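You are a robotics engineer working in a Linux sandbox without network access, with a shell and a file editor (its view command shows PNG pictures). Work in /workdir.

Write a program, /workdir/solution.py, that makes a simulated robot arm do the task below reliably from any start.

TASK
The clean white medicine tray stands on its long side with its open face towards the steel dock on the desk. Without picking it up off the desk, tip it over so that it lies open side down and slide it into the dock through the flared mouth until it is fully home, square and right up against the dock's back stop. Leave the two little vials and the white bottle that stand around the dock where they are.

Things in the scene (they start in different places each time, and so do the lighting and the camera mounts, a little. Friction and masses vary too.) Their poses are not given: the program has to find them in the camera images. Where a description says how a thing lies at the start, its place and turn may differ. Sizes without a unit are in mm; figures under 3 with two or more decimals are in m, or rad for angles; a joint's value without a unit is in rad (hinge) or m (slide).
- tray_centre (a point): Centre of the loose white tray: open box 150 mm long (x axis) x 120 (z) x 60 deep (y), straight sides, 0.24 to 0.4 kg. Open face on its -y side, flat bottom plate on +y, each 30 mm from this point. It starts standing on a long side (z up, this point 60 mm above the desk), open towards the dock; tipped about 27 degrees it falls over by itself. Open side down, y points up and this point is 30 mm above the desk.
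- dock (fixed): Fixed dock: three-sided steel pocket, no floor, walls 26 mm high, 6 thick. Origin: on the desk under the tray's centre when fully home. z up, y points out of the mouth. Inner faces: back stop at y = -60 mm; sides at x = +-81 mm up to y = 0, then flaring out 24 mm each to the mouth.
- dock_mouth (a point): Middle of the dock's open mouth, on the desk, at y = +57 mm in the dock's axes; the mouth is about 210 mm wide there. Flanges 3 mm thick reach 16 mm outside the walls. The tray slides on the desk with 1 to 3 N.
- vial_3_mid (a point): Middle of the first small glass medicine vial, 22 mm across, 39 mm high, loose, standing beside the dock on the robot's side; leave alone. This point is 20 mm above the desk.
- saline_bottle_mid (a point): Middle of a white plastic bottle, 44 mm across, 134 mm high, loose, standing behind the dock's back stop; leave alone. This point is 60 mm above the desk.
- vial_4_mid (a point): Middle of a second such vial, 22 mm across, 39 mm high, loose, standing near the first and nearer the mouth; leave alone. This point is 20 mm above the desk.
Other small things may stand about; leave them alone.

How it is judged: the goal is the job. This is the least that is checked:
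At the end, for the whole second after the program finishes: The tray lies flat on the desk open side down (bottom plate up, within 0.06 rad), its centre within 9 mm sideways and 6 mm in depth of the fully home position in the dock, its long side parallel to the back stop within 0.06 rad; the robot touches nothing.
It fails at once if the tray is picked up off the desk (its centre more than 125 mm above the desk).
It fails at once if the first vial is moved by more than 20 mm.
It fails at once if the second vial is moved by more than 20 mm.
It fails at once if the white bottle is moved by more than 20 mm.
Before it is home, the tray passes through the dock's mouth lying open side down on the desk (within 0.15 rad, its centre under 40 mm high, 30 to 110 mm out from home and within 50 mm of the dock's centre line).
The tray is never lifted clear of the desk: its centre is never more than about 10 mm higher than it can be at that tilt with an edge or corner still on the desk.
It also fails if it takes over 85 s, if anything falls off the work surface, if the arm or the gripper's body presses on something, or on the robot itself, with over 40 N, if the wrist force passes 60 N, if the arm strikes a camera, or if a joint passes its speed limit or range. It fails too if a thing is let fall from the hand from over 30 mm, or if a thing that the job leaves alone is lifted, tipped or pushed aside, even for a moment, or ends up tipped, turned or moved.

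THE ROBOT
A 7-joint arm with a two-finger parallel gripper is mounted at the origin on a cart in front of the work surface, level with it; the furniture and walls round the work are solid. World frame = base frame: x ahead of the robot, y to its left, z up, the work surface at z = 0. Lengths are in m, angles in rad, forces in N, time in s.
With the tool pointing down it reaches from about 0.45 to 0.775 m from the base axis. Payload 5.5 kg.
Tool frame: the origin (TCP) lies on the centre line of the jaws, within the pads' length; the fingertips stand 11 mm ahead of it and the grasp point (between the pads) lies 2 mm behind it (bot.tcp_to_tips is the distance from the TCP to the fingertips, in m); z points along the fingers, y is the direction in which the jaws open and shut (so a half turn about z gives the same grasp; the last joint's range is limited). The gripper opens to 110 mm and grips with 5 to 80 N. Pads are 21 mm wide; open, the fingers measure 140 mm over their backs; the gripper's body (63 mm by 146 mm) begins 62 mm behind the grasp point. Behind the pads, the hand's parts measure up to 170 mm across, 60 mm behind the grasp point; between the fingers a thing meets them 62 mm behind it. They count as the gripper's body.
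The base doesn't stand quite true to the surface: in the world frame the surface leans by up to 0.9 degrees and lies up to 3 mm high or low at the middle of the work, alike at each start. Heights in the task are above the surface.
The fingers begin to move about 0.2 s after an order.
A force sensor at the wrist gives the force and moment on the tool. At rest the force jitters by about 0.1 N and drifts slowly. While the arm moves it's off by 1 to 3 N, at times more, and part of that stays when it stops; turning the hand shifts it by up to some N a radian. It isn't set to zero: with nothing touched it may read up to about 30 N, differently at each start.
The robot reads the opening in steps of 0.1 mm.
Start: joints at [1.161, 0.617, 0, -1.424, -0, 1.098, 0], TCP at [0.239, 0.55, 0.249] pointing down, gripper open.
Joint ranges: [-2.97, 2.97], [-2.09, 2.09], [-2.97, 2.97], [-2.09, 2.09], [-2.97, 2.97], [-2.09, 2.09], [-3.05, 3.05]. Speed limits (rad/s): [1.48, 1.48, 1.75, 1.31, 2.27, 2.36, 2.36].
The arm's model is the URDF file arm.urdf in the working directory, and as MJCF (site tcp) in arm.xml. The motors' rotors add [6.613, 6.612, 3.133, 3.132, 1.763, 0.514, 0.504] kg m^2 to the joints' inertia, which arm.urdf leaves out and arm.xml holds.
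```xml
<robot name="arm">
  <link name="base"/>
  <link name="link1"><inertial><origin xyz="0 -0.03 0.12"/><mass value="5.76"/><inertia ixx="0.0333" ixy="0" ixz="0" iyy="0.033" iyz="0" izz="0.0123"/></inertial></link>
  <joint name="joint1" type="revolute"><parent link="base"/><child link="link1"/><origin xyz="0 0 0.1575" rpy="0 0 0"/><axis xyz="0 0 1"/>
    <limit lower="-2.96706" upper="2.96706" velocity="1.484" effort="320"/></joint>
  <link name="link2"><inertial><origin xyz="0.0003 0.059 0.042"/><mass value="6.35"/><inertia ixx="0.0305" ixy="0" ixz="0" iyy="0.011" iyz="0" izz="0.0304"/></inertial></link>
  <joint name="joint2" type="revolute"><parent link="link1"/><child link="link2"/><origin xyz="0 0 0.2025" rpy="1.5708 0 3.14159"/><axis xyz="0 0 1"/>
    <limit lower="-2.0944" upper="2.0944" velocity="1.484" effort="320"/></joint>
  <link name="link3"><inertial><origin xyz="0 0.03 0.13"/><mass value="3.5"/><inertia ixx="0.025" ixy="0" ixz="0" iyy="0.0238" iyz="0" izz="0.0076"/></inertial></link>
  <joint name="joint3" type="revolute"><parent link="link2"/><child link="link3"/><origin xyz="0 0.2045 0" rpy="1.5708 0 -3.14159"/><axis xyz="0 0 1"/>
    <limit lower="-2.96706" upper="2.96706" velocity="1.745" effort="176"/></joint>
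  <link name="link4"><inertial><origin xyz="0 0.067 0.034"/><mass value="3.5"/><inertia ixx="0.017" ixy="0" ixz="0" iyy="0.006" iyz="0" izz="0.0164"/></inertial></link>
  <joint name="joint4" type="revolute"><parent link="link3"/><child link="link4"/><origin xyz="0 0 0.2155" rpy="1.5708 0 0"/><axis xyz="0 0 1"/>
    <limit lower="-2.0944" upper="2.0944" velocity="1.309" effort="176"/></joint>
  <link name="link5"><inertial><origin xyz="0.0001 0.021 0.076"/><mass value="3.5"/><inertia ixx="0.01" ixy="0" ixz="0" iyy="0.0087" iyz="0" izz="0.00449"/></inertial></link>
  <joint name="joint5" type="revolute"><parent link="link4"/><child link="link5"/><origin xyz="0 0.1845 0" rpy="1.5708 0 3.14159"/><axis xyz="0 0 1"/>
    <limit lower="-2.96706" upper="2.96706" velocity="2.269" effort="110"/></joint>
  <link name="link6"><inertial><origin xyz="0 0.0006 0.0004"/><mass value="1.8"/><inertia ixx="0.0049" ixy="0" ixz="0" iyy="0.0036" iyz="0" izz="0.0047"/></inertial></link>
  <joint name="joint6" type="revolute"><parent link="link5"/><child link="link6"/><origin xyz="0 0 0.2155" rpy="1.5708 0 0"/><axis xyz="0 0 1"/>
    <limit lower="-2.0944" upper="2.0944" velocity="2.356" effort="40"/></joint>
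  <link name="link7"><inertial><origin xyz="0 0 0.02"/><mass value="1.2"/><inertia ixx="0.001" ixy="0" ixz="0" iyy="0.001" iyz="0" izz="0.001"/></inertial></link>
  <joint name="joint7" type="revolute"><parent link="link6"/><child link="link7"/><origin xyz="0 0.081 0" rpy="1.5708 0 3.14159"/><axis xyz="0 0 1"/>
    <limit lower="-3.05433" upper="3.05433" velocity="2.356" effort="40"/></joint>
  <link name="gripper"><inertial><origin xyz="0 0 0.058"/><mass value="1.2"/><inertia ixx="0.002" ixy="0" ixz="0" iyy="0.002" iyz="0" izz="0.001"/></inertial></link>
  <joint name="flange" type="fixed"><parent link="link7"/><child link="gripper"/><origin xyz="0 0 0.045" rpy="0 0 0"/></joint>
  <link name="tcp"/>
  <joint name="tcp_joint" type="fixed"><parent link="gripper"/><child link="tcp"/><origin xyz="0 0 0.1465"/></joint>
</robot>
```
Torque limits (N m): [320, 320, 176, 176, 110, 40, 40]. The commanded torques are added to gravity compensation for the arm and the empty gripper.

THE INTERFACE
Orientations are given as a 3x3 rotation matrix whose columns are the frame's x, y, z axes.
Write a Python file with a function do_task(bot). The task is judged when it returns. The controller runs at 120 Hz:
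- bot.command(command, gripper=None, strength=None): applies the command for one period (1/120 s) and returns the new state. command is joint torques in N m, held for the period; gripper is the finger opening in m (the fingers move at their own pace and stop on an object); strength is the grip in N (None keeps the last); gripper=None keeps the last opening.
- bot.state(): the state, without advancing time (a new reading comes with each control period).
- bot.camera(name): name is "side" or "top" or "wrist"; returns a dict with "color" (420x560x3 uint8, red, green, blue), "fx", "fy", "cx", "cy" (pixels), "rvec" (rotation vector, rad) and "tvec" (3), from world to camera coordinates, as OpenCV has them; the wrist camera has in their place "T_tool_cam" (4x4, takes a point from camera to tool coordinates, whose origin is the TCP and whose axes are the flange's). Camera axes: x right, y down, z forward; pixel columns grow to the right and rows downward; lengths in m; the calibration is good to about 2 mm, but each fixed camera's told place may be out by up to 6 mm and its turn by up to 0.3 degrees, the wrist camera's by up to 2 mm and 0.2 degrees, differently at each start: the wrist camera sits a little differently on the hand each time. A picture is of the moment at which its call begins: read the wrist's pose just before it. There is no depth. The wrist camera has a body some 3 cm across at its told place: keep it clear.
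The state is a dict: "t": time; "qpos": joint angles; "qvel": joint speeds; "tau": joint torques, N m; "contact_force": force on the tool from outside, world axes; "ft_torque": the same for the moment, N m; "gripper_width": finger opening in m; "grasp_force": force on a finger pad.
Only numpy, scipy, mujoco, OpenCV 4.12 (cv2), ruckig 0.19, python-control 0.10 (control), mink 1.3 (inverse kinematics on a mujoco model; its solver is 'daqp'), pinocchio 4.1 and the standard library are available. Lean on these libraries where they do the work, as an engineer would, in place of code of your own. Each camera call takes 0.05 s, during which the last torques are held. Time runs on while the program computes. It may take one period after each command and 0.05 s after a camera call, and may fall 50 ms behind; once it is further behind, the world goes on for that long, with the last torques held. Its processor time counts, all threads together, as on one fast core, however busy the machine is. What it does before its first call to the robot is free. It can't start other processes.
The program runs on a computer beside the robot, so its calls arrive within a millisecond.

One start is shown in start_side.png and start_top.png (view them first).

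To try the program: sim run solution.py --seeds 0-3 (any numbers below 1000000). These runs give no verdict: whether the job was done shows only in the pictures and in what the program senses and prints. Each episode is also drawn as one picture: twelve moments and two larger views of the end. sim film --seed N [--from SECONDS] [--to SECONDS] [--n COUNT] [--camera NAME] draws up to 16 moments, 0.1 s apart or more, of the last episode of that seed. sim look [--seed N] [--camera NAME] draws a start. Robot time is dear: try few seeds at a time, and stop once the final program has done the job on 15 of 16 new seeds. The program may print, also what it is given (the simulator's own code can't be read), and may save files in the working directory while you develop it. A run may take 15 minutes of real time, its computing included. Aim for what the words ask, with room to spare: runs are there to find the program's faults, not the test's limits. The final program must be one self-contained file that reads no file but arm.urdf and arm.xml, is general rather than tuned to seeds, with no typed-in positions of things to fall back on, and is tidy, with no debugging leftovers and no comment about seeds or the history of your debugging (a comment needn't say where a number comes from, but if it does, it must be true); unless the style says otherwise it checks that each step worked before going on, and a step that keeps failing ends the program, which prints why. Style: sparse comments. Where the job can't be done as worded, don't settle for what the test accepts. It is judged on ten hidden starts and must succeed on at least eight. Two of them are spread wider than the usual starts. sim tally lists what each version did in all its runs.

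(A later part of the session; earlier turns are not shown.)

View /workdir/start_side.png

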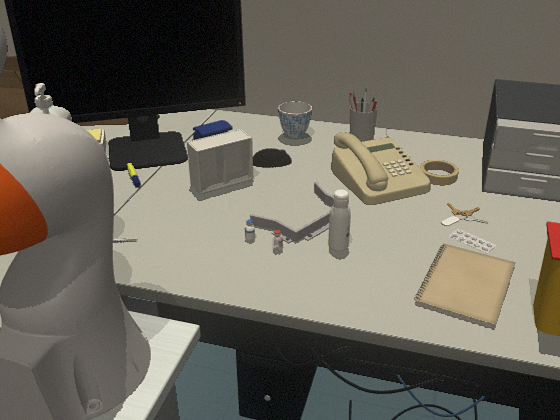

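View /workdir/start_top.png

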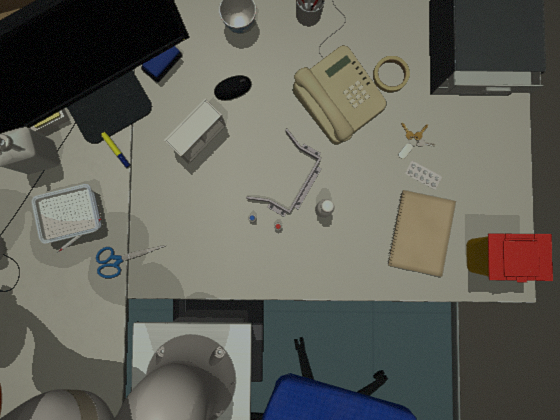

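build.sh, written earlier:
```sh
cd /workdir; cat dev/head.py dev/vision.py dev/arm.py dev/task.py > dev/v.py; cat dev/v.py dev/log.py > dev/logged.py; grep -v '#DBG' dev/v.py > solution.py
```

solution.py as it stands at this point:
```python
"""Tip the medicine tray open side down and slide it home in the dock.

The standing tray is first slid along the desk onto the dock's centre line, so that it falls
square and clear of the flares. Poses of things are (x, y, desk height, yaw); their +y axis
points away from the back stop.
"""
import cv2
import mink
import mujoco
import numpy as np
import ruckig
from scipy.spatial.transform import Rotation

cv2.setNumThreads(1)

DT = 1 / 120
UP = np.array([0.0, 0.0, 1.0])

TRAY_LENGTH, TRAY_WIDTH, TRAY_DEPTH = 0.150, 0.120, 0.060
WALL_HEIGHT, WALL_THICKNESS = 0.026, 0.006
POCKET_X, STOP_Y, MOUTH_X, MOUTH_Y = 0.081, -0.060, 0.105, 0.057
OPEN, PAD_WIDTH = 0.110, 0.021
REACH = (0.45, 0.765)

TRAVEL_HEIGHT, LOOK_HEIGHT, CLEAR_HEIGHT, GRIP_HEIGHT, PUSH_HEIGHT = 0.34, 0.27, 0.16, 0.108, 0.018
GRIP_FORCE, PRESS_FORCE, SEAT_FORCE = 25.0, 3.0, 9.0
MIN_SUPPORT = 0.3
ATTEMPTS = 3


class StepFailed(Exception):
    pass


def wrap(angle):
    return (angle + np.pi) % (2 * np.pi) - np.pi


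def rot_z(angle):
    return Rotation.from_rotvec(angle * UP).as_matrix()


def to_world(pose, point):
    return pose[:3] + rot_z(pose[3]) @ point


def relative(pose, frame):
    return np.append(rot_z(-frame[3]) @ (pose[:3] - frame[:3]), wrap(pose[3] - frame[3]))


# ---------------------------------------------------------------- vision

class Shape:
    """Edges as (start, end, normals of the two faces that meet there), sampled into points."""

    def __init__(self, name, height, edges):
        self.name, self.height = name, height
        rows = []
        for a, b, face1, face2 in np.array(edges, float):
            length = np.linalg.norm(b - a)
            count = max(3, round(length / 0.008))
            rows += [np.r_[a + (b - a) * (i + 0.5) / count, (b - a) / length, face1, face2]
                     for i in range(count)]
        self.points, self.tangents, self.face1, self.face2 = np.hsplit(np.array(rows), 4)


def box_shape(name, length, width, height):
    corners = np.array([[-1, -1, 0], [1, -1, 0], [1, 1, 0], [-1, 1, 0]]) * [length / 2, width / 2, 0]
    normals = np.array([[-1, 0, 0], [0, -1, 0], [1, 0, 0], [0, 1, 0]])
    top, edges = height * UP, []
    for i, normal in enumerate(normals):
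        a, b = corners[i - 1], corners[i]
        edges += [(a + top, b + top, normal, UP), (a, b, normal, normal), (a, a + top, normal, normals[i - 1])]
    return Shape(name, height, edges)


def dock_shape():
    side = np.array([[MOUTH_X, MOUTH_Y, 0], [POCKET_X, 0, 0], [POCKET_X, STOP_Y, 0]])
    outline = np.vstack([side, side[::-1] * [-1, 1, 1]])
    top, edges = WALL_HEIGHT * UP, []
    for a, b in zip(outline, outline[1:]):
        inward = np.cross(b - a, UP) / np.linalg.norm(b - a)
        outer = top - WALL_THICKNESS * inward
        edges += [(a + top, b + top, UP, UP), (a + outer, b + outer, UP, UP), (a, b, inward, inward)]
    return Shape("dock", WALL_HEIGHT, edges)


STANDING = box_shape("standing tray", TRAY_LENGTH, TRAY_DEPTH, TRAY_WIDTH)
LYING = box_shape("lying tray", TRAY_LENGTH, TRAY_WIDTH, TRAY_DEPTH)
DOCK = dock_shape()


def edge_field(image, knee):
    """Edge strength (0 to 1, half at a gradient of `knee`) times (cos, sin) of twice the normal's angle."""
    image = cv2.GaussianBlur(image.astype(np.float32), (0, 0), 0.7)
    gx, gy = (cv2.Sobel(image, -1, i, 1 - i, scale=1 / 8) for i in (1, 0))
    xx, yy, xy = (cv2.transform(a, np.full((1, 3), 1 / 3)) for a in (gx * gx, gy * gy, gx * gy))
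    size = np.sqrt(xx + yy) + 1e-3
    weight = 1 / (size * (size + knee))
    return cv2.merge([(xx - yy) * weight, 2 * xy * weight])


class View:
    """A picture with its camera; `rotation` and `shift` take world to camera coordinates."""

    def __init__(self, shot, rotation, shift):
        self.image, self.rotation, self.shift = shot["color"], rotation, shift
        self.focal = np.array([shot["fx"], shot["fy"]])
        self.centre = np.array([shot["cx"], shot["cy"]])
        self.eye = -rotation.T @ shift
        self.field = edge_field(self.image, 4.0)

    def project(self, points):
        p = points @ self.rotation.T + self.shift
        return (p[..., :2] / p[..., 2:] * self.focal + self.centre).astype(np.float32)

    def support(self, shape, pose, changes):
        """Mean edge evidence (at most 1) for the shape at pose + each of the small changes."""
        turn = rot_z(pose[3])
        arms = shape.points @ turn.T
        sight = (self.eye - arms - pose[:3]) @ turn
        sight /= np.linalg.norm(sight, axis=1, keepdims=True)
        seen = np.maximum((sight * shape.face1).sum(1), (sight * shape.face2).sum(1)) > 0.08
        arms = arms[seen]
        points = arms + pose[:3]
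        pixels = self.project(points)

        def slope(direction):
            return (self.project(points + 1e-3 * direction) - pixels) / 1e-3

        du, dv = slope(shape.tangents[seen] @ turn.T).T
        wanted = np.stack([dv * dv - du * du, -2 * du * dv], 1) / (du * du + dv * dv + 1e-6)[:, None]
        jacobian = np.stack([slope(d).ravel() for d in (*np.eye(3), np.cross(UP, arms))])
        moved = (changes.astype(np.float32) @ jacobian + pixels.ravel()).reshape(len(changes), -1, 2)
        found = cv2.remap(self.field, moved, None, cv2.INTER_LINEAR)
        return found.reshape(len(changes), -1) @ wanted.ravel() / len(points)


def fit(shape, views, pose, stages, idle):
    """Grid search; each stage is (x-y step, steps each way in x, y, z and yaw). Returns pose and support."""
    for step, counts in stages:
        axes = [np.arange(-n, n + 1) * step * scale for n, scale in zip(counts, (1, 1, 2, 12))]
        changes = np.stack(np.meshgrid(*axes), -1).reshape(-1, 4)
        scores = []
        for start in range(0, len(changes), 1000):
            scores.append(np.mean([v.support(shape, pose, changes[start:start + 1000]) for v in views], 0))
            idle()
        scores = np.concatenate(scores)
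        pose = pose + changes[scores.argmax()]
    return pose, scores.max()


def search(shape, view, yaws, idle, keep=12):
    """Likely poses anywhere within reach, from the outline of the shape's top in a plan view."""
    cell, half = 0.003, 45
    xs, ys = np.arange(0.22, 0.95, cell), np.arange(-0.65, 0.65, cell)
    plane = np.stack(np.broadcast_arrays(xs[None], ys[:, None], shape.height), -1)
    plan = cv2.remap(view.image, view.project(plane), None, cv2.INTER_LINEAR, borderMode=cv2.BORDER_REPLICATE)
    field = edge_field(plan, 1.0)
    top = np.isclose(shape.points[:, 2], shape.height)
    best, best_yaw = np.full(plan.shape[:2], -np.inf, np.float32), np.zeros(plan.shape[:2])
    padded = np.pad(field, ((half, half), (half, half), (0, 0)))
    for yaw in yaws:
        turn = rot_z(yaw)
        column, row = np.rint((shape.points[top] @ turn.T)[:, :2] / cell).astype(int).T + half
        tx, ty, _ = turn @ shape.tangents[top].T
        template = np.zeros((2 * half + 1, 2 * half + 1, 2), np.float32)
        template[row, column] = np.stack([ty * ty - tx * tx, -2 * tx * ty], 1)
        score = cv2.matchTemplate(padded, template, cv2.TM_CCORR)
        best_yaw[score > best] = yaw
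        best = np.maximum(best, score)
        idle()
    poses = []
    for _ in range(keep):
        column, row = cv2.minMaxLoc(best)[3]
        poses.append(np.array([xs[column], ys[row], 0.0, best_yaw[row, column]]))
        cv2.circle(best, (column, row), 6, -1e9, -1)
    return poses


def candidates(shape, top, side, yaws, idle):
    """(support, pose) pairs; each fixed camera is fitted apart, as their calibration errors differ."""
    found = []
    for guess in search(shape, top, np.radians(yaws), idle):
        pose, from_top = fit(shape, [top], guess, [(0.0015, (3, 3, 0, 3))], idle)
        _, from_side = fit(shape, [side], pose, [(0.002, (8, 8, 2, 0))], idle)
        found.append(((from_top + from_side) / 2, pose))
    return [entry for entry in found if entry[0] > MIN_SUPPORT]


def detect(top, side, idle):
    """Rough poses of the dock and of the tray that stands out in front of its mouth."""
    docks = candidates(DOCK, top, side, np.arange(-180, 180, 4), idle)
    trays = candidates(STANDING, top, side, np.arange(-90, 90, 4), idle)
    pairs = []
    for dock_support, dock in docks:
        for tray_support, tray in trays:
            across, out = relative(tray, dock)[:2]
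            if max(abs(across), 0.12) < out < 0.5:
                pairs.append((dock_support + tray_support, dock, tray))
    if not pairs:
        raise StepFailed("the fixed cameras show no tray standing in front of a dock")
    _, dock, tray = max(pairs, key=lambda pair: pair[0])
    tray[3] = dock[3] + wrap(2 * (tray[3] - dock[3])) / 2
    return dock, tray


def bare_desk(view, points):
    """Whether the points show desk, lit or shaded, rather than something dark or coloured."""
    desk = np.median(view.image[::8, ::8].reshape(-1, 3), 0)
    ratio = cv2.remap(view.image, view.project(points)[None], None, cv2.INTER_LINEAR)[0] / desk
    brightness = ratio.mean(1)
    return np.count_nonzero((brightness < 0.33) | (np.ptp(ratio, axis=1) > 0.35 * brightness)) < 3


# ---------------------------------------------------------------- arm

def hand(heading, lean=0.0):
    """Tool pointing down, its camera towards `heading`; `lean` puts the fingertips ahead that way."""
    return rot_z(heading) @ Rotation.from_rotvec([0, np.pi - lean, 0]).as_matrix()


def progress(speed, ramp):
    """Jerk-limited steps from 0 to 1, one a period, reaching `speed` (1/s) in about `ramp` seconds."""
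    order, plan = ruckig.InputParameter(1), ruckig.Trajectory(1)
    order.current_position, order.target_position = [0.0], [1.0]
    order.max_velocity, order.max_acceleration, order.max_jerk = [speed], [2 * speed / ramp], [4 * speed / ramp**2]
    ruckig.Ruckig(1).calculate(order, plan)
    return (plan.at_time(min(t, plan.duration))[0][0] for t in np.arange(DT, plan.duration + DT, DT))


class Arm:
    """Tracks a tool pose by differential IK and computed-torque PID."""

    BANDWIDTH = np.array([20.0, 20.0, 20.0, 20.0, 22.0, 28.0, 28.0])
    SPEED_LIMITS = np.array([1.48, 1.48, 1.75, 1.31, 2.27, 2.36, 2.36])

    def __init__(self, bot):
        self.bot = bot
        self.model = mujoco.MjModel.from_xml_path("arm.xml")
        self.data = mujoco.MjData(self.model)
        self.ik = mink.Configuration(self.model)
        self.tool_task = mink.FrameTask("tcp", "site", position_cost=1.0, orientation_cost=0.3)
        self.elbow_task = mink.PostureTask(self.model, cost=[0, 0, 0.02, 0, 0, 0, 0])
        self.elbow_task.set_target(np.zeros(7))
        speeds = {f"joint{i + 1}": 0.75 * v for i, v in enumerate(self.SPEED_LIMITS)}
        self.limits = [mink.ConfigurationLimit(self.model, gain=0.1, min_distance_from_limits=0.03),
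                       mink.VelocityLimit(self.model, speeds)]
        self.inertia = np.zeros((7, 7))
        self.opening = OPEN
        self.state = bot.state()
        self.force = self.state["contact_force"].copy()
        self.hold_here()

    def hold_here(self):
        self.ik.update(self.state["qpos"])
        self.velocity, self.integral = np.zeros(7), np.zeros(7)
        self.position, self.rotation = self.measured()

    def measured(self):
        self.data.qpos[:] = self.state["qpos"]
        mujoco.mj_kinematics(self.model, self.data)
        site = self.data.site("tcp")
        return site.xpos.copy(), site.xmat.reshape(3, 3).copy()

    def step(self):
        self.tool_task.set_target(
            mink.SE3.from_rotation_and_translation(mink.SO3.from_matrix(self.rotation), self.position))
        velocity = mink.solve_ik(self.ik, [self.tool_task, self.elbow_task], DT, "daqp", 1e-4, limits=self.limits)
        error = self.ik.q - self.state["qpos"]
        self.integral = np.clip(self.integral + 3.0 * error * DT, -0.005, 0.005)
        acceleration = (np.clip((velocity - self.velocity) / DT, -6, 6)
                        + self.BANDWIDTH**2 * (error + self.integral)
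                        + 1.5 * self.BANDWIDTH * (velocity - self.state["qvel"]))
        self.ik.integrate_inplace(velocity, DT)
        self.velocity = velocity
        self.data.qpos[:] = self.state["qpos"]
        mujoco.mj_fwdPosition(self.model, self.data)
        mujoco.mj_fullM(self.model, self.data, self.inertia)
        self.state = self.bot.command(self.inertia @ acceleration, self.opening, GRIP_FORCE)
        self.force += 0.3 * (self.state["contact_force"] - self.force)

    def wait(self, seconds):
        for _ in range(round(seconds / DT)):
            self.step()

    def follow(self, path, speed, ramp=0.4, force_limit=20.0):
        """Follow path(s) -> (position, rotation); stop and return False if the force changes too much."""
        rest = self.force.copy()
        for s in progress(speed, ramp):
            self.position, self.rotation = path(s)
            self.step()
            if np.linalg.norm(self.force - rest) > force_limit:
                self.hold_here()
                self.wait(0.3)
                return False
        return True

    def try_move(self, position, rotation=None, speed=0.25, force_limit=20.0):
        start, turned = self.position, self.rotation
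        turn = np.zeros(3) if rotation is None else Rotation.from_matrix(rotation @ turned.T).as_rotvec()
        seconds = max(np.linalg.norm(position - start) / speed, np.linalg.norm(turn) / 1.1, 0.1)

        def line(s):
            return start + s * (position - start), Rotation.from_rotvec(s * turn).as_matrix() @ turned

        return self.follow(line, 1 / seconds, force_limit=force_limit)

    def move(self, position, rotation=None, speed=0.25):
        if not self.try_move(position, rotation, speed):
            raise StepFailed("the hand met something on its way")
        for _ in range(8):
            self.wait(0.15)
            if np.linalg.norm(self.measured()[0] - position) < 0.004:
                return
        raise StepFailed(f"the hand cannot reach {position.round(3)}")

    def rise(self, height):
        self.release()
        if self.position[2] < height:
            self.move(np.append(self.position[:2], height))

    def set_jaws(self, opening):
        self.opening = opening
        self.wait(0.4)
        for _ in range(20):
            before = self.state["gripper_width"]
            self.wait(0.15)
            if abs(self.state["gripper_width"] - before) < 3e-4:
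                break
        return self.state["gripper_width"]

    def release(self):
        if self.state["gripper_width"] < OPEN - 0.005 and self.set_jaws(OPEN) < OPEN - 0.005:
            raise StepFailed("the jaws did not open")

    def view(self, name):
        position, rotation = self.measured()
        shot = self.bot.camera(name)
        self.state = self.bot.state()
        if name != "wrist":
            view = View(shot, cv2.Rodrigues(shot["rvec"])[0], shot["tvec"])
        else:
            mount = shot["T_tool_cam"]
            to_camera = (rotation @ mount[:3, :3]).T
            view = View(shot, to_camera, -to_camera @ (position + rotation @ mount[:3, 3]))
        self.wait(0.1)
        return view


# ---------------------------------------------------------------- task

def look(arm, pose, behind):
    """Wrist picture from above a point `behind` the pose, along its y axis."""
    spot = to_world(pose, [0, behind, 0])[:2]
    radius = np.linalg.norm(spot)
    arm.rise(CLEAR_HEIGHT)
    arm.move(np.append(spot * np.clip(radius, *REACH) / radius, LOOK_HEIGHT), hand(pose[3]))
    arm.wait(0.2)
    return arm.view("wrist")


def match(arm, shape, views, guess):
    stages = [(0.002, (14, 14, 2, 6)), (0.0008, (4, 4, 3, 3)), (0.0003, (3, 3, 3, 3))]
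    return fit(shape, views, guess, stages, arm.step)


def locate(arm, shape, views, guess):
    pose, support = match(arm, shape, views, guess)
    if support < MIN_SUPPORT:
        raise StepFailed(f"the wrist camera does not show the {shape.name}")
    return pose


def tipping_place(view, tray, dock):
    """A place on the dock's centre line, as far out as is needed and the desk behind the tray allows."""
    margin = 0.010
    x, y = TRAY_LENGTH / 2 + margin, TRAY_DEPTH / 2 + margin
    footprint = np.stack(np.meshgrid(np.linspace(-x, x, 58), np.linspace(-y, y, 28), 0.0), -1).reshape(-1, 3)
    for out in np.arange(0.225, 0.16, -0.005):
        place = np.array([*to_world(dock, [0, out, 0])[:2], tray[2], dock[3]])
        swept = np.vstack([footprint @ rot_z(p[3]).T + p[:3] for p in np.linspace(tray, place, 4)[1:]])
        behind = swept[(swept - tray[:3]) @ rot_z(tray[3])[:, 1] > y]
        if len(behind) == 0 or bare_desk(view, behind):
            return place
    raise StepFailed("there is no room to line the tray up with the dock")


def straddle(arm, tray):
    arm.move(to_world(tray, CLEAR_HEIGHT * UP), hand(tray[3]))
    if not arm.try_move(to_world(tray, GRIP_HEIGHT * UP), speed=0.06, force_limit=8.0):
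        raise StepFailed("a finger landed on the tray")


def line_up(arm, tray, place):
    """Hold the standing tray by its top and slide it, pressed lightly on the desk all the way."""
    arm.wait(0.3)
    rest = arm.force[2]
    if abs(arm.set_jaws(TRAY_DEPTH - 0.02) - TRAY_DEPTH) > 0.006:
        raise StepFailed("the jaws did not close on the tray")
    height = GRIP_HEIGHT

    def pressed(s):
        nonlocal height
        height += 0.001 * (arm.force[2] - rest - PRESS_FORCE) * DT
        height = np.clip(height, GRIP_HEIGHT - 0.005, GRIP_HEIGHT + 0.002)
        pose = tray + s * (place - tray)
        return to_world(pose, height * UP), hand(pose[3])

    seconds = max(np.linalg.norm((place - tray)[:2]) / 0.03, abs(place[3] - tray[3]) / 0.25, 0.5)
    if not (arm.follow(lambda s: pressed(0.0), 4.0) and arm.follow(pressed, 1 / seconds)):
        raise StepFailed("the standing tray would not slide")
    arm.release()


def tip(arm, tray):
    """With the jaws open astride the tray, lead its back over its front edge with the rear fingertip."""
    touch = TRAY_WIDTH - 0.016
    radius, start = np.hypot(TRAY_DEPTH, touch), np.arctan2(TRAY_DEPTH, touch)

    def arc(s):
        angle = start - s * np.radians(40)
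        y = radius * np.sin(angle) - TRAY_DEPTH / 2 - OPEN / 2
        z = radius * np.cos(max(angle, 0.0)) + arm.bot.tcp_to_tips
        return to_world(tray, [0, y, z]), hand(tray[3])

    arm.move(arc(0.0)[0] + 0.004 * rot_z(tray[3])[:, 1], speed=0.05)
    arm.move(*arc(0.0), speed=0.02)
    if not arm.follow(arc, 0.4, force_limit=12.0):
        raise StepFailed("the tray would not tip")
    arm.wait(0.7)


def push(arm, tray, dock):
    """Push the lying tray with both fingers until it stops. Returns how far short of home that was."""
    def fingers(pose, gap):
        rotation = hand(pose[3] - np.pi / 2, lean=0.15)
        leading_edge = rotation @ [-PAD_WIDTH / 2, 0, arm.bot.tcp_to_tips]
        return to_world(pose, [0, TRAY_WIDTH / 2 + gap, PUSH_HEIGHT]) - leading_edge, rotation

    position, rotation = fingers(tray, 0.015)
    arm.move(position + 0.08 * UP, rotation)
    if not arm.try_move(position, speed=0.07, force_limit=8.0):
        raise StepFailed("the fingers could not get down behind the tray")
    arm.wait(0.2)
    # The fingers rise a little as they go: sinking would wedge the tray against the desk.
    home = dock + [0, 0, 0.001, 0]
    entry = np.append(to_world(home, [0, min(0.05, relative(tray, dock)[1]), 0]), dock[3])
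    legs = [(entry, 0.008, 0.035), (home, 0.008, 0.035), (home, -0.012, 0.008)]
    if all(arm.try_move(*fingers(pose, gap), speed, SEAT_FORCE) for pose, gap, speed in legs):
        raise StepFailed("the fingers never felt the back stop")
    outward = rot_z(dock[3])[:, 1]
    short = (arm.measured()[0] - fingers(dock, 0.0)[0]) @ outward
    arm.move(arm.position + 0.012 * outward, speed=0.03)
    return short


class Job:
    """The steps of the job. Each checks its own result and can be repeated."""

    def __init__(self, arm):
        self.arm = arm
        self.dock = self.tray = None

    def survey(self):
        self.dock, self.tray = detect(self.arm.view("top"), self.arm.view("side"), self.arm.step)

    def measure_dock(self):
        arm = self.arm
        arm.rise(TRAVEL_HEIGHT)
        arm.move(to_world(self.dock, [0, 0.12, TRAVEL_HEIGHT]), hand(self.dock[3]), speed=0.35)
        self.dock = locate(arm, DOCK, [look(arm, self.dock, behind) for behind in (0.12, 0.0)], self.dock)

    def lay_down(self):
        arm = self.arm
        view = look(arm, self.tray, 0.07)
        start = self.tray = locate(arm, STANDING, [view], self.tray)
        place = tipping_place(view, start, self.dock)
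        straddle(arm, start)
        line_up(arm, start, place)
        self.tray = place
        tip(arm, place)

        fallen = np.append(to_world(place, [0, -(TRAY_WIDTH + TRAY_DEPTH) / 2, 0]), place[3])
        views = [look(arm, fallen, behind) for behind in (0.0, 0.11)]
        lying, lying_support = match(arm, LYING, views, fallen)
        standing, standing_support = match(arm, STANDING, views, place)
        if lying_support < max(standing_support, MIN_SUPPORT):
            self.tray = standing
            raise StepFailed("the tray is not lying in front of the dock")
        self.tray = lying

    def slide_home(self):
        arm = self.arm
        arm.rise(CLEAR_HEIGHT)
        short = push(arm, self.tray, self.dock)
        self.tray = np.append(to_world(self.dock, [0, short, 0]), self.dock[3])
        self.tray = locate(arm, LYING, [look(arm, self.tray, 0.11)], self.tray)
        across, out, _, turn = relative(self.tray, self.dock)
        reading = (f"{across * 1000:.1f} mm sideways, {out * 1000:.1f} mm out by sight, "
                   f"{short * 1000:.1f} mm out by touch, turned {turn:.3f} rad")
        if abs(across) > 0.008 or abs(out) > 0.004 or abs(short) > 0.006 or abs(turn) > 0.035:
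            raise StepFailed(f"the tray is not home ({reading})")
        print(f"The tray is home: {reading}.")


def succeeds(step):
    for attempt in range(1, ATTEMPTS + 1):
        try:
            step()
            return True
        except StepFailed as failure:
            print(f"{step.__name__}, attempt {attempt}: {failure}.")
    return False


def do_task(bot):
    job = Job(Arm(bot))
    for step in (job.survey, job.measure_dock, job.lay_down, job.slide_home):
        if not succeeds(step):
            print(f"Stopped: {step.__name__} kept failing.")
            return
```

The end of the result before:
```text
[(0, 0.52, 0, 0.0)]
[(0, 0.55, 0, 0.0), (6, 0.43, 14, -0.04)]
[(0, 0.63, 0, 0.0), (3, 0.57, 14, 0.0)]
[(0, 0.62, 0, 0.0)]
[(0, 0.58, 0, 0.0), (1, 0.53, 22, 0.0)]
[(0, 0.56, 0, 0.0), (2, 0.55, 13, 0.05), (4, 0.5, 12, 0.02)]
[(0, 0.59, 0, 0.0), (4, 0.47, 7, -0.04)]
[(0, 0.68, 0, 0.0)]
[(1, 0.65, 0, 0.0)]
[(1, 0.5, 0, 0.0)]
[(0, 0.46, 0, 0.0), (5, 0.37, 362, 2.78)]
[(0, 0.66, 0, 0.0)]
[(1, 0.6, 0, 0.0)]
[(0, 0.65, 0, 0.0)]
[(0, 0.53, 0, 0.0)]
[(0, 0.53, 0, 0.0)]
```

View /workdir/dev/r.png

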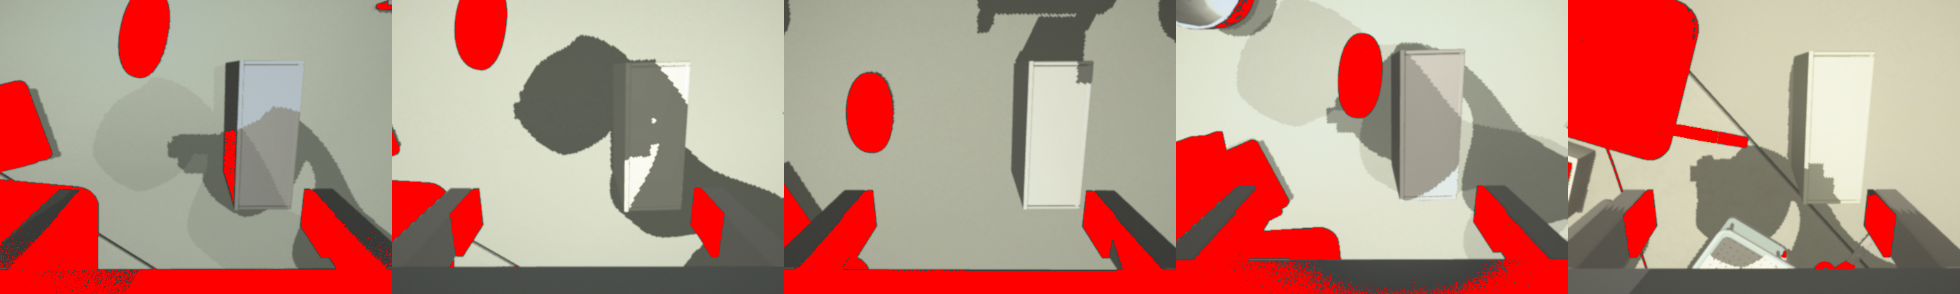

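```bash
cd /workdir; python3 - <<'E'
def sub(s,a,b):
    assert a in s,a
    return s.replace(a,b)
s=open('dev/task.py').read()
s=sub(s,"    stages = [(0.002, (14, 14, 2, 6))","    span = 20 if shape is DOCK else 14\n    stages = [(0.002, (span, span, 2, 6))")
open('dev/task.py','w').write(s)
s=open('dev/vision.py').read()
s=sub(s,"if max(abs(across), 0.12) < out < 0.5:","if max(abs(across), 0.16) < out < 0.5 and np.linalg.norm(dock[:2]) < REACH[1]:")
open('dev/vision.py','w').write(s)
E
sh dev/build.sh; cat solution.py; sim run solution.py --seeds 100-103
```

```text
"""Tip the medicine tray open side down and slide it home in the dock.

The standing tray is first slid along the desk onto the dock's centre line, so that it falls
square and clear of the flares. Poses of things are (x, y, desk height, yaw); their +y axis
points away from the back stop.
"""
import cv2
import mink
import mujoco
import numpy as np
import ruckig
from scipy.spatial.transform import Rotation

cv2.setNumThreads(1)

DT = 1 / 120
UP = np.array([0.0, 0.0, 1.0])

TRAY_LENGTH, TRAY_WIDTH, TRAY_DEPTH = 0.150, 0.120, 0.060
WALL_HEIGHT, WALL_THICKNESS = 0.026, 0.006
POCKET_X, STOP_Y, MOUTH_X, MOUTH_Y = 0.081, -0.060, 0.105, 0.057
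OPEN, PAD_WIDTH = 0.110, 0.021
REACH = (0.45, 0.765)

TRAVEL_HEIGHT, LOOK_HEIGHT, CLEAR_HEIGHT, GRIP_HEIGHT, PUSH_HEIGHT = 0.34, 0.27, 0.16, 0.108, 0.018
GRIP_FORCE, PRESS_FORCE, SEAT_FORCE = 25.0, 3.0, 9.0
MIN_SUPPORT = 0.3
ATTEMPTS = 3


class StepFailed(Exception):
    pass


def wrap(angle):
    return (angle + np.pi) % (2 * np.pi) - np.pi


def rot_z(angle):
    return Rotation.from_rotvec(angle * UP).as_matrix()


def to_world(pose, point):
    return pose[:3] + rot_z(pose[3]) @ point


def relative(pose, frame):
    return np.append(rot_z(-frame[3]) @ (pose[:3] - frame[:3]), wrap(pose[3] - frame[3]))


# ---------------------------------------------------------------- vision

class Shape:
    """Edges as (start, end, normals of the two faces that meet there), sampled into points."""

    def __init__(self, name, height, edges):
        self.name, self.height = name, height
        rows = []
        for a, b, face1, face2 in np.array(edges, float):
            length = np.linalg.norm(b - a)
            count = max(3, round(length / 0.008))
            rows += [np.r_[a + (b - a) * (i + 0.5) / count, (b - a) / length, face1, face2]
                     for i in range(count)]
        self.points, self.tangents, self.face1, self.face2 = np.hsplit(np.array(rows), 4)


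def box_shape(name, length, width, height):
    corners = np.array([[-1, -1, 0], [1, -1, 0], [1, 1, 0], [-1, 1, 0]]) * [length / 2, width / 2, 0]
    normals = np.array([[-1, 0, 0], [0, -1, 0], [1, 0, 0], [0, 1, 0]])
    top, edges = height * UP, []
    for i, normal in enumerate(normals):
        a, b = corners[i - 1], corners[i]
        edges += [(a + top, b + top, normal, UP), (a, b, normal, normal), (a, a + top, normal, normals[i - 1])]
    return Shape(name, height, edges)


def dock_shape():
    side = np.array([[MOUTH_X, MOUTH_Y, 0], [POCKET_X, 0, 0], [POCKET_X, STOP_Y, 0]])
    outline = np.vstack([side, side[::-1] * [-1, 1, 1]])
    top, edges = WALL_HEIGHT * UP, []
    for a, b in zip(outline, outline[1:]):
        inward = np.cross(b - a, UP) / np.linalg.norm(b - a)
        outer = top - WALL_THICKNESS * inward
        edges += [(a + top, b + top, UP, UP), (a + outer, b + outer, UP, UP), (a, b, inward, inward)]
    return Shape("dock", WALL_HEIGHT, edges)


STANDING = box_shape("standing tray", TRAY_LENGTH, TRAY_DEPTH, TRAY_WIDTH)
LYING = box_shape("lying tray", TRAY_LENGTH, TRAY_WIDTH, TRAY_DEPTH)
DOCK = dock_shape()


def edge_field(image, knee):
    """Edge strength (0 to 1, half at a gradient of `knee`) times (cos, sin) of twice the normal's angle."""
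    image = cv2.GaussianBlur(image.astype(np.float32), (0, 0), 0.7)
    gx, gy = (cv2.Sobel(image, -1, i, 1 - i, scale=1 / 8) for i in (1, 0))
    xx, yy, xy = (cv2.transform(a, np.full((1, 3), 1 / 3)) for a in (gx * gx, gy * gy, gx * gy))
    size = np.sqrt(xx + yy) + 1e-3
    weight = 1 / (size * (size + knee))
    return cv2.merge([(xx - yy) * weight, 2 * xy * weight])


class View:
    """A picture with its camera; `rotation` and `shift` take world to camera coordinates."""

    def __init__(self, shot, rotation, shift):
        self.image, self.rotation, self.shift = shot["color"], rotation, shift
        self.focal = np.array([shot["fx"], shot["fy"]])
        self.centre = np.array([shot["cx"], shot["cy"]])
        self.eye = -rotation.T @ shift
        self.field = edge_field(self.image, 4.0)

    def project(self, points):
        p = points @ self.rotation.T + self.shift
        return (p[..., :2] / p[..., 2:] * self.focal + self.centre).astype(np.float32)

    def support(self, shape, pose, changes):
        """Mean edge evidence (at most 1) for the shape at pose + each of the small changes."""
        turn = rot_z(pose[3])
        arms = shape.points @ turn.T
        sight = (self.eye - arms - pose[:3]) @ turn
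        sight /= np.linalg.norm(sight, axis=1, keepdims=True)
        seen = np.maximum((sight * shape.face1).sum(1), (sight * shape.face2).sum(1)) > 0.08
        arms = arms[seen]
        points = arms + pose[:3]
        pixels = self.project(points)

        def slope(direction):
            return (self.project(points + 1e-3 * direction) - pixels) / 1e-3

        du, dv = slope(shape.tangents[seen] @ turn.T).T
        wanted = np.stack([dv * dv - du * du, -2 * du * dv], 1) / (du * du + dv * dv + 1e-6)[:, None]
        jacobian = np.stack([slope(d).ravel() for d in (*np.eye(3), np.cross(UP, arms))])
        moved = (changes.astype(np.float32) @ jacobian + pixels.ravel()).reshape(len(changes), -1, 2)
        found = cv2.remap(self.field, moved, None, cv2.INTER_LINEAR)
        return found.reshape(len(changes), -1) @ wanted.ravel() / len(points)


def fit(shape, views, pose, stages, idle):
    """Grid search; each stage is (x-y step, steps each way in x, y, z and yaw). Returns pose and support."""
    for step, counts in stages:
        axes = [np.arange(-n, n + 1) * step * scale for n, scale in zip(counts, (1, 1, 2, 12))]
        changes = np.stack(np.meshgrid(*axes), -1).reshape(-1, 4)
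        scores = []
        for start in range(0, len(changes), 1000):
            scores.append(np.mean([v.support(shape, pose, changes[start:start + 1000]) for v in views], 0))
            idle()
        scores = np.concatenate(scores)
        pose = pose + changes[scores.argmax()]
    return pose, scores.max()


def search(shape, view, yaws, idle, keep=12):
    """Likely poses anywhere within reach, from the outline of the shape's top in a plan view."""
    cell, half = 0.003, 45
    xs, ys = np.arange(0.22, 0.95, cell), np.arange(-0.65, 0.65, cell)
    plane = np.stack(np.broadcast_arrays(xs[None], ys[:, None], shape.height), -1)
    plan = cv2.remap(view.image, view.project(plane), None, cv2.INTER_LINEAR, borderMode=cv2.BORDER_REPLICATE)
    field = edge_field(plan, 1.0)
    top = np.isclose(shape.points[:, 2], shape.height)
    best, best_yaw = np.full(plan.shape[:2], -np.inf, np.float32), np.zeros(plan.shape[:2])
    padded = np.pad(field, ((half, half), (half, half), (0, 0)))
    for yaw in yaws:
        turn = rot_z(yaw)
        column, row = np.rint((shape.points[top] @ turn.T)[:, :2] / cell).astype(int).T + half
        tx, ty, _ = turn @ shape.tangents[top].T
        template = np.zeros((2 * half + 1, 2 * half + 1, 2), np.float32)
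        template[row, column] = np.stack([ty * ty - tx * tx, -2 * tx * ty], 1)
        score = cv2.matchTemplate(padded, template, cv2.TM_CCORR)
        best_yaw[score > best] = yaw
        best = np.maximum(best, score)
        idle()
    poses = []
    for _ in range(keep):
        column, row = cv2.minMaxLoc(best)[3]
        poses.append(np.array([xs[column], ys[row], 0.0, best_yaw[row, column]]))
        cv2.circle(best, (column, row), 6, -1e9, -1)
    return poses


def candidates(shape, top, side, yaws, idle):
    """(support, pose) pairs; each fixed camera is fitted apart, as their calibration errors differ."""
    found = []
    for guess in search(shape, top, np.radians(yaws), idle):
        pose, from_top = fit(shape, [top], guess, [(0.0015, (3, 3, 0, 3))], idle)
        _, from_side = fit(shape, [side], pose, [(0.002, (8, 8, 2, 0))], idle)
        found.append(((from_top + from_side) / 2, pose))
    return [entry for entry in found if entry[0] > MIN_SUPPORT]


def detect(top, side, idle):
    """Rough poses of the dock and of the tray that stands out in front of its mouth."""
    docks = candidates(DOCK, top, side, np.arange(-180, 180, 4), idle)
    trays = candidates(STANDING, top, side, np.arange(-90, 90, 4), idle)
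    pairs = []
    for dock_support, dock in docks:
        for tray_support, tray in trays:
            across, out = relative(tray, dock)[:2]
            if max(abs(across), 0.16) < out < 0.5 and np.linalg.norm(dock[:2]) < REACH[1]:
                pairs.append((dock_support + tray_support, dock, tray))
    if not pairs:
        raise StepFailed("the fixed cameras show no tray standing in front of a dock")
    _, dock, tray = max(pairs, key=lambda pair: pair[0])
    tray[3] = dock[3] + wrap(2 * (tray[3] - dock[3])) / 2
    return dock, tray


def bare_desk(view, points):
    """Whether the points show desk, lit or shaded, rather than something dark or coloured."""
    desk = np.median(view.image[::8, ::8].reshape(-1, 3), 0)
    ratio = cv2.remap(view.image, view.project(points)[None], None, cv2.INTER_LINEAR)[0] / desk
    brightness = ratio.mean(1)
    return np.count_nonzero((brightness < 0.33) | (np.ptp(ratio, axis=1) > 0.35 * brightness)) < 3


# ---------------------------------------------------------------- arm

def hand(heading, lean=0.0):
    """Tool pointing down, its camera towards `heading`; `lean` puts the fingertips ahead that way."""
    return rot_z(heading) @ Rotation.from_rotvec([0, np.pi - lean, 0]).as_matrix()


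def progress(speed, ramp):
    """Jerk-limited steps from 0 to 1, one a period, reaching `speed` (1/s) in about `ramp` seconds."""
    order, plan = ruckig.InputParameter(1), ruckig.Trajectory(1)
    order.current_position, order.target_position = [0.0], [1.0]
    order.max_velocity, order.max_acceleration, order.max_jerk = [speed], [2 * speed / ramp], [4 * speed / ramp**2]
    ruckig.Ruckig(1).calculate(order, plan)
    return (plan.at_time(min(t, plan.duration))[0][0] for t in np.arange(DT, plan.duration + DT, DT))


class Arm:
    """Tracks a tool pose by differential IK and computed-torque PID."""

    BANDWIDTH = np.array([20.0, 20.0, 20.0, 20.0, 22.0, 28.0, 28.0])
    SPEED_LIMITS = np.array([1.48, 1.48, 1.75, 1.31, 2.27, 2.36, 2.36])

    def __init__(self, bot):
        self.bot = bot
        self.model = mujoco.MjModel.from_xml_path("arm.xml")
        self.data = mujoco.MjData(self.model)
        self.ik = mink.Configuration(self.model)
        self.tool_task = mink.FrameTask("tcp", "site", position_cost=1.0, orientation_cost=0.3)
        self.elbow_task = mink.PostureTask(self.model, cost=[0, 0, 0.02, 0, 0, 0, 0])
        self.elbow_task.set_target(np.zeros(7))
        speeds = {f"joint{i + 1}": 0.75 * v for i, v in enumerate(self.SPEED_LIMITS)}
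        self.limits = [mink.ConfigurationLimit(self.model, gain=0.1, min_distance_from_limits=0.03),
                       mink.VelocityLimit(self.model, speeds)]
        self.inertia = np.zeros((7, 7))
        self.opening = OPEN
        self.state = bot.state()
        self.force = self.state["contact_force"].copy()
        self.hold_here()

    def hold_here(self):
        self.ik.update(self.state["qpos"])
        self.velocity, self.integral = np.zeros(7), np.zeros(7)
        self.position, self.rotation = self.measured()

    def measured(self):
        self.data.qpos[:] = self.state["qpos"]
        mujoco.mj_kinematics(self.model, self.data)
        site = self.data.site("tcp")
        return site.xpos.copy(), site.xmat.reshape(3, 3).copy()

    def step(self):
        self.tool_task.set_target(
            mink.SE3.from_rotation_and_translation(mink.SO3.from_matrix(self.rotation), self.position))
        velocity = mink.solve_ik(self.ik, [self.tool_task, self.elbow_task], DT, "daqp", 1e-4, limits=self.limits)
        error = self.ik.q - self.state["qpos"]
        self.integral = np.clip(self.integral + 3.0 * error * DT, -0.005, 0.005)
        acceleration = (np.clip((velocity - self.velocity) / DT, -6, 6)
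                        + self.BANDWIDTH**2 * (error + self.integral)
                        + 1.5 * self.BANDWIDTH * (velocity - self.state["qvel"]))
        self.ik.integrate_inplace(velocity, DT)
        self.velocity = velocity
        self.data.qpos[:] = self.state["qpos"]
        mujoco.mj_fwdPosition(self.model, self.data)
        mujoco.mj_fullM(self.model, self.data, self.inertia)
        self.state = self.bot.command(self.inertia @ acceleration, self.opening, GRIP_FORCE)
        self.force += 0.3 * (self.state["contact_force"] - self.force)

    def wait(self, seconds):
        for _ in range(round(seconds / DT)):
            self.step()

    def follow(self, path, speed, ramp=0.4, force_limit=20.0):
        """Follow path(s) -> (position, rotation); stop and return False if the force changes too much."""
        rest = self.force.copy()
        for s in progress(speed, ramp):
            self.position, self.rotation = path(s)
            self.step()
            if np.linalg.norm(self.force - rest) > force_limit:
                self.hold_here()
                self.wait(0.3)
                return False
        return True

    def try_move(self, position, rotation=None, speed=0.25, force_limit=20.0):
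        start, turned = self.position, self.rotation
        turn = np.zeros(3) if rotation is None else Rotation.from_matrix(rotation @ turned.T).as_rotvec()
        seconds = max(np.linalg.norm(position - start) / speed, np.linalg.norm(turn) / 1.1, 0.1)

        def line(s):
            return start + s * (position - start), Rotation.from_rotvec(s * turn).as_matrix() @ turned

        return self.follow(line, 1 / seconds, force_limit=force_limit)

    def move(self, position, rotation=None, speed=0.25):
        if not self.try_move(position, rotation, speed):
            raise StepFailed("the hand met something on its way")
        for _ in range(8):
            self.wait(0.15)
            if np.linalg.norm(self.measured()[0] - position) < 0.004:
                return
        raise StepFailed(f"the hand cannot reach {position.round(3)}")

    def rise(self, height):
        self.release()
        if self.position[2] < height:
            self.move(np.append(self.position[:2], height))

    def set_jaws(self, opening):
        self.opening = opening
        self.wait(0.4)
        for _ in range(20):
            before = self.state["gripper_width"]
            self.wait(0.15)
            if abs(self.state["gripper_width"] - before) < 3e-4:
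                break
        return self.state["gripper_width"]

    def release(self):
        if self.state["gripper_width"] < OPEN - 0.005 and self.set_jaws(OPEN) < OPEN - 0.005:
            raise StepFailed("the jaws did not open")

    def view(self, name):
        position, rotation = self.measured()
        shot = self.bot.camera(name)
        self.state = self.bot.state()
        if name != "wrist":
            view = View(shot, cv2.Rodrigues(shot["rvec"])[0], shot["tvec"])
        else:
            mount = shot["T_tool_cam"]
            to_camera = (rotation @ mount[:3, :3]).T
            view = View(shot, to_camera, -to_camera @ (position + rotation @ mount[:3, 3]))
        self.wait(0.1)
        return view


# ---------------------------------------------------------------- task

def look(arm, pose, behind):
    """Wrist picture from above a point `behind` the pose, along its y axis."""
    spot = to_world(pose, [0, behind, 0])[:2]
    radius = np.linalg.norm(spot)
    arm.rise(CLEAR_HEIGHT)
    arm.move(np.append(spot * np.clip(radius, *REACH) / radius, LOOK_HEIGHT), hand(pose[3]))
    arm.wait(0.2)
    return arm.view("wrist")


def match(arm, shape, views, guess):
    span = 20 if shape is DOCK else 14
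    stages = [(0.002, (span, span, 2, 6)), (0.0008, (4, 4, 3, 3)), (0.0003, (3, 3, 3, 3))]
    return fit(shape, views, guess, stages, arm.step)


def locate(arm, shape, views, guess):
    pose, support = match(arm, shape, views, guess)
    if support < MIN_SUPPORT:
        raise StepFailed(f"the wrist camera does not show the {shape.name}")
    return pose


def tipping_place(view, tray, dock):
    """A place on the dock's centre line, as far out as is needed and the desk behind the tray allows."""
    margin = 0.010
    x, y = TRAY_LENGTH / 2 + margin, TRAY_DEPTH / 2 + margin
    footprint = np.stack(np.meshgrid(np.linspace(-x, x, 58), np.linspace(-y, y, 28), 0.0), -1).reshape(-1, 3)
    for out in np.arange(0.225, 0.16, -0.005):
        place = np.array([*to_world(dock, [0, out, 0])[:2], tray[2], dock[3]])
        swept = np.vstack([footprint @ rot_z(p[3]).T + p[:3] for p in np.linspace(tray, place, 4)[1:]])
        behind = swept[(swept - tray[:3]) @ rot_z(tray[3])[:, 1] > y]
        if len(behind) == 0 or bare_desk(view, behind):
            return place
    raise StepFailed("there is no room to line the tray up with the dock")


def straddle(arm, tray):
    arm.move(to_world(tray, CLEAR_HEIGHT * UP), hand(tray[3]))
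    if not arm.try_move(to_world(tray, GRIP_HEIGHT * UP), speed=0.06, force_limit=8.0):
        raise StepFailed("a finger landed on the tray")


def line_up(arm, tray, place):
    """Hold the standing tray by its top and slide it, pressed lightly on the desk all the way."""
    arm.wait(0.3)
    rest = arm.force[2]
    if abs(arm.set_jaws(TRAY_DEPTH - 0.02) - TRAY_DEPTH) > 0.006:
        raise StepFailed("the jaws did not close on the tray")
    height = GRIP_HEIGHT

    def pressed(s):
        nonlocal height
        height += 0.001 * (arm.force[2] - rest - PRESS_FORCE) * DT
        height = np.clip(height, GRIP_HEIGHT - 0.005, GRIP_HEIGHT + 0.002)
        pose = tray + s * (place - tray)
        return to_world(pose, height * UP), hand(pose[3])

    seconds = max(np.linalg.norm((place - tray)[:2]) / 0.03, abs(place[3] - tray[3]) / 0.25, 0.5)
    if not (arm.follow(lambda s: pressed(0.0), 4.0) and arm.follow(pressed, 1 / seconds)):
        raise StepFailed("the standing tray would not slide")
    arm.release()


def tip(arm, tray):
    """With the jaws open astride the tray, lead its back over its front edge with the rear fingertip."""
    touch = TRAY_WIDTH - 0.016
    radius, start = np.hypot(TRAY_DEPTH, touch), np.arctan2(TRAY_DEPTH, touch)

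    def arc(s):
        angle = start - s * np.radians(40)
        y = radius * np.sin(angle) - TRAY_DEPTH / 2 - OPEN / 2
        z = radius * np.cos(max(angle, 0.0)) + arm.bot.tcp_to_tips
        return to_world(tray, [0, y, z]), hand(tray[3])

    arm.move(arc(0.0)[0] + 0.004 * rot_z(tray[3])[:, 1], speed=0.05)
    arm.move(*arc(0.0), speed=0.02)
    if not arm.follow(arc, 0.4, force_limit=12.0):
        raise StepFailed("the tray would not tip")
    arm.wait(0.7)


def push(arm, tray, dock):
    """Push the lying tray with both fingers until it stops. Returns how far short of home that was."""
    def fingers(pose, gap):
        rotation = hand(pose[3] - np.pi / 2, lean=0.15)
        leading_edge = rotation @ [-PAD_WIDTH / 2, 0, arm.bot.tcp_to_tips]
        return to_world(pose, [0, TRAY_WIDTH / 2 + gap, PUSH_HEIGHT]) - leading_edge, rotation

    position, rotation = fingers(tray, 0.015)
    arm.move(position + 0.08 * UP, rotation)
    if not arm.try_move(position, speed=0.07, force_limit=8.0):
        raise StepFailed("the fingers could not get down behind the tray")
    arm.wait(0.2)
    # The fingers rise a little as they go: sinking would wedge the tray against the desk.
    home = dock + [0, 0, 0.001, 0]
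    entry = np.append(to_world(home, [0, min(0.05, relative(tray, dock)[1]), 0]), dock[3])
    legs = [(entry, 0.008, 0.035), (home, 0.008, 0.035), (home, -0.012, 0.008)]
    if all(arm.try_move(*fingers(pose, gap), speed, SEAT_FORCE) for pose, gap, speed in legs):
        raise StepFailed("the fingers never felt the back stop")
    outward = rot_z(dock[3])[:, 1]
    short = (arm.measured()[0] - fingers(dock, 0.0)[0]) @ outward
    arm.move(arm.position + 0.012 * outward, speed=0.03)
    return short


class Job:
    """The steps of the job. Each checks its own result and can be repeated."""

    def __init__(self, arm):
        self.arm = arm
        self.dock = self.tray = None

    def survey(self):
        self.dock, self.tray = detect(self.arm.view("top"), self.arm.view("side"), self.arm.step)

    def measure_dock(self):
        arm = self.arm
        arm.rise(TRAVEL_HEIGHT)
        arm.move(to_world(self.dock, [0, 0.12, TRAVEL_HEIGHT]), hand(self.dock[3]), speed=0.35)
        self.dock = locate(arm, DOCK, [look(arm, self.dock, behind) for behind in (0.12, 0.0)], self.dock)

    def lay_down(self):
        arm = self.arm
        view = look(arm, self.tray, 0.07)
        start = self.tray = locate(arm, STANDING, [view], self.tray)
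        place = tipping_place(view, start, self.dock)
        straddle(arm, start)
        line_up(arm, start, place)
        self.tray = place
        tip(arm, place)

        fallen = np.append(to_world(place, [0, -(TRAY_WIDTH + TRAY_DEPTH) / 2, 0]), place[3])
        views = [look(arm, fallen, behind) for behind in (0.0, 0.11)]
        lying, lying_support = match(arm, LYING, views, fallen)
        standing, standing_support = match(arm, STANDING, views, place)
        if lying_support < max(standing_support, MIN_SUPPORT):
            self.tray = standing
            raise StepFailed("the tray is not lying in front of the dock")
        self.tray = lying

    def slide_home(self):
        arm = self.arm
        arm.rise(CLEAR_HEIGHT)
        short = push(arm, self.tray, self.dock)
        self.tray = np.append(to_world(self.dock, [0, short, 0]), self.dock[3])
        self.tray = locate(arm, LYING, [look(arm, self.tray, 0.11)], self.tray)
        across, out, _, turn = relative(self.tray, self.dock)
        reading = (f"{across * 1000:.1f} mm sideways, {out * 1000:.1f} mm out by sight, "
                   f"{short * 1000:.1f} mm out by touch, turned {turn:.3f} rad")
        if abs(across) > 0.008 or abs(out) > 0.004 or abs(short) > 0.006 or abs(turn) > 0.035:
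            raise StepFailed(f"the tray is not home ({reading})")
        print(f"The tray is home: {reading}.")


def succeeds(step):
    for attempt in range(1, ATTEMPTS + 1):
        try:
            step()
            return True
        except StepFailed as failure:
            print(f"{step.__name__}, attempt {attempt}: {failure}.")
    return False


def do_task(bot):
    job = Job(Arm(bot))
    for step in (job.survey, job.measure_dock, job.lay_down, job.slide_home):
        if not succeeds(step):
            print(f"Stopped: {step.__name__} kept failing.")
            return
seed 100: ran (45.77 s, 0.55 s of it while the program computed)
  peaks (forces smoothed over 0.04 s; joint_speed as a share of its limit): {'wrist_N': 9.88, 'joint_speed': 0.57}
  printed:
    The tray is home: -0.1 mm sideways, -0.9 mm out by sight, -0.5 mm out by touch, turned 0.000 rad.
seed 101: ran (45.2 s, 0.05 s of it while the program computed)
  peaks (forces smoothed over 0.04 s; joint_speed as a share of its limit): {'wrist_N': 10.05, 'joint_speed': 0.59}
  printed:
    The tray is home: 0.4 mm sideways, -2.8 mm out by sight, -2.1 mm out by touch, turned 0.006 rad.
seed 102: ran (44.34 s)
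  peaks (forces smoothed over 0.04 s; joint_speed as a share of its limit): {'wrist_N': 10.4, 'joint_speed': 0.6}
  printed:
    The tray is home: 0.4 mm sideways, 0.3 mm out by sight, 0.4 mm out by touch, turned 0.006 rad.
seed 103: ran (45.17 s, 1.12 s of it while the program computed)
  peaks (forces smoothed over 0.04 s; joint_speed as a share of its limit): {'wrist_N': 9.97, 'joint_speed': 0.58}
  printed:
    The tray is home: 0.2 mm sideways, 0.1 mm out by sight, 1.4 mm out by touch, turned 0.004 rad.
seed 100 drawn, picture: /workdir/pics/film_25_100.png
seed 101 drawn, picture: /workdir/pics/film_25_101.png
seed 102 drawn, picture: /workdir/pics/film_25_102.png
seed 103 drawn, picture: /workdir/pics/film_25_103.png
4 run
```

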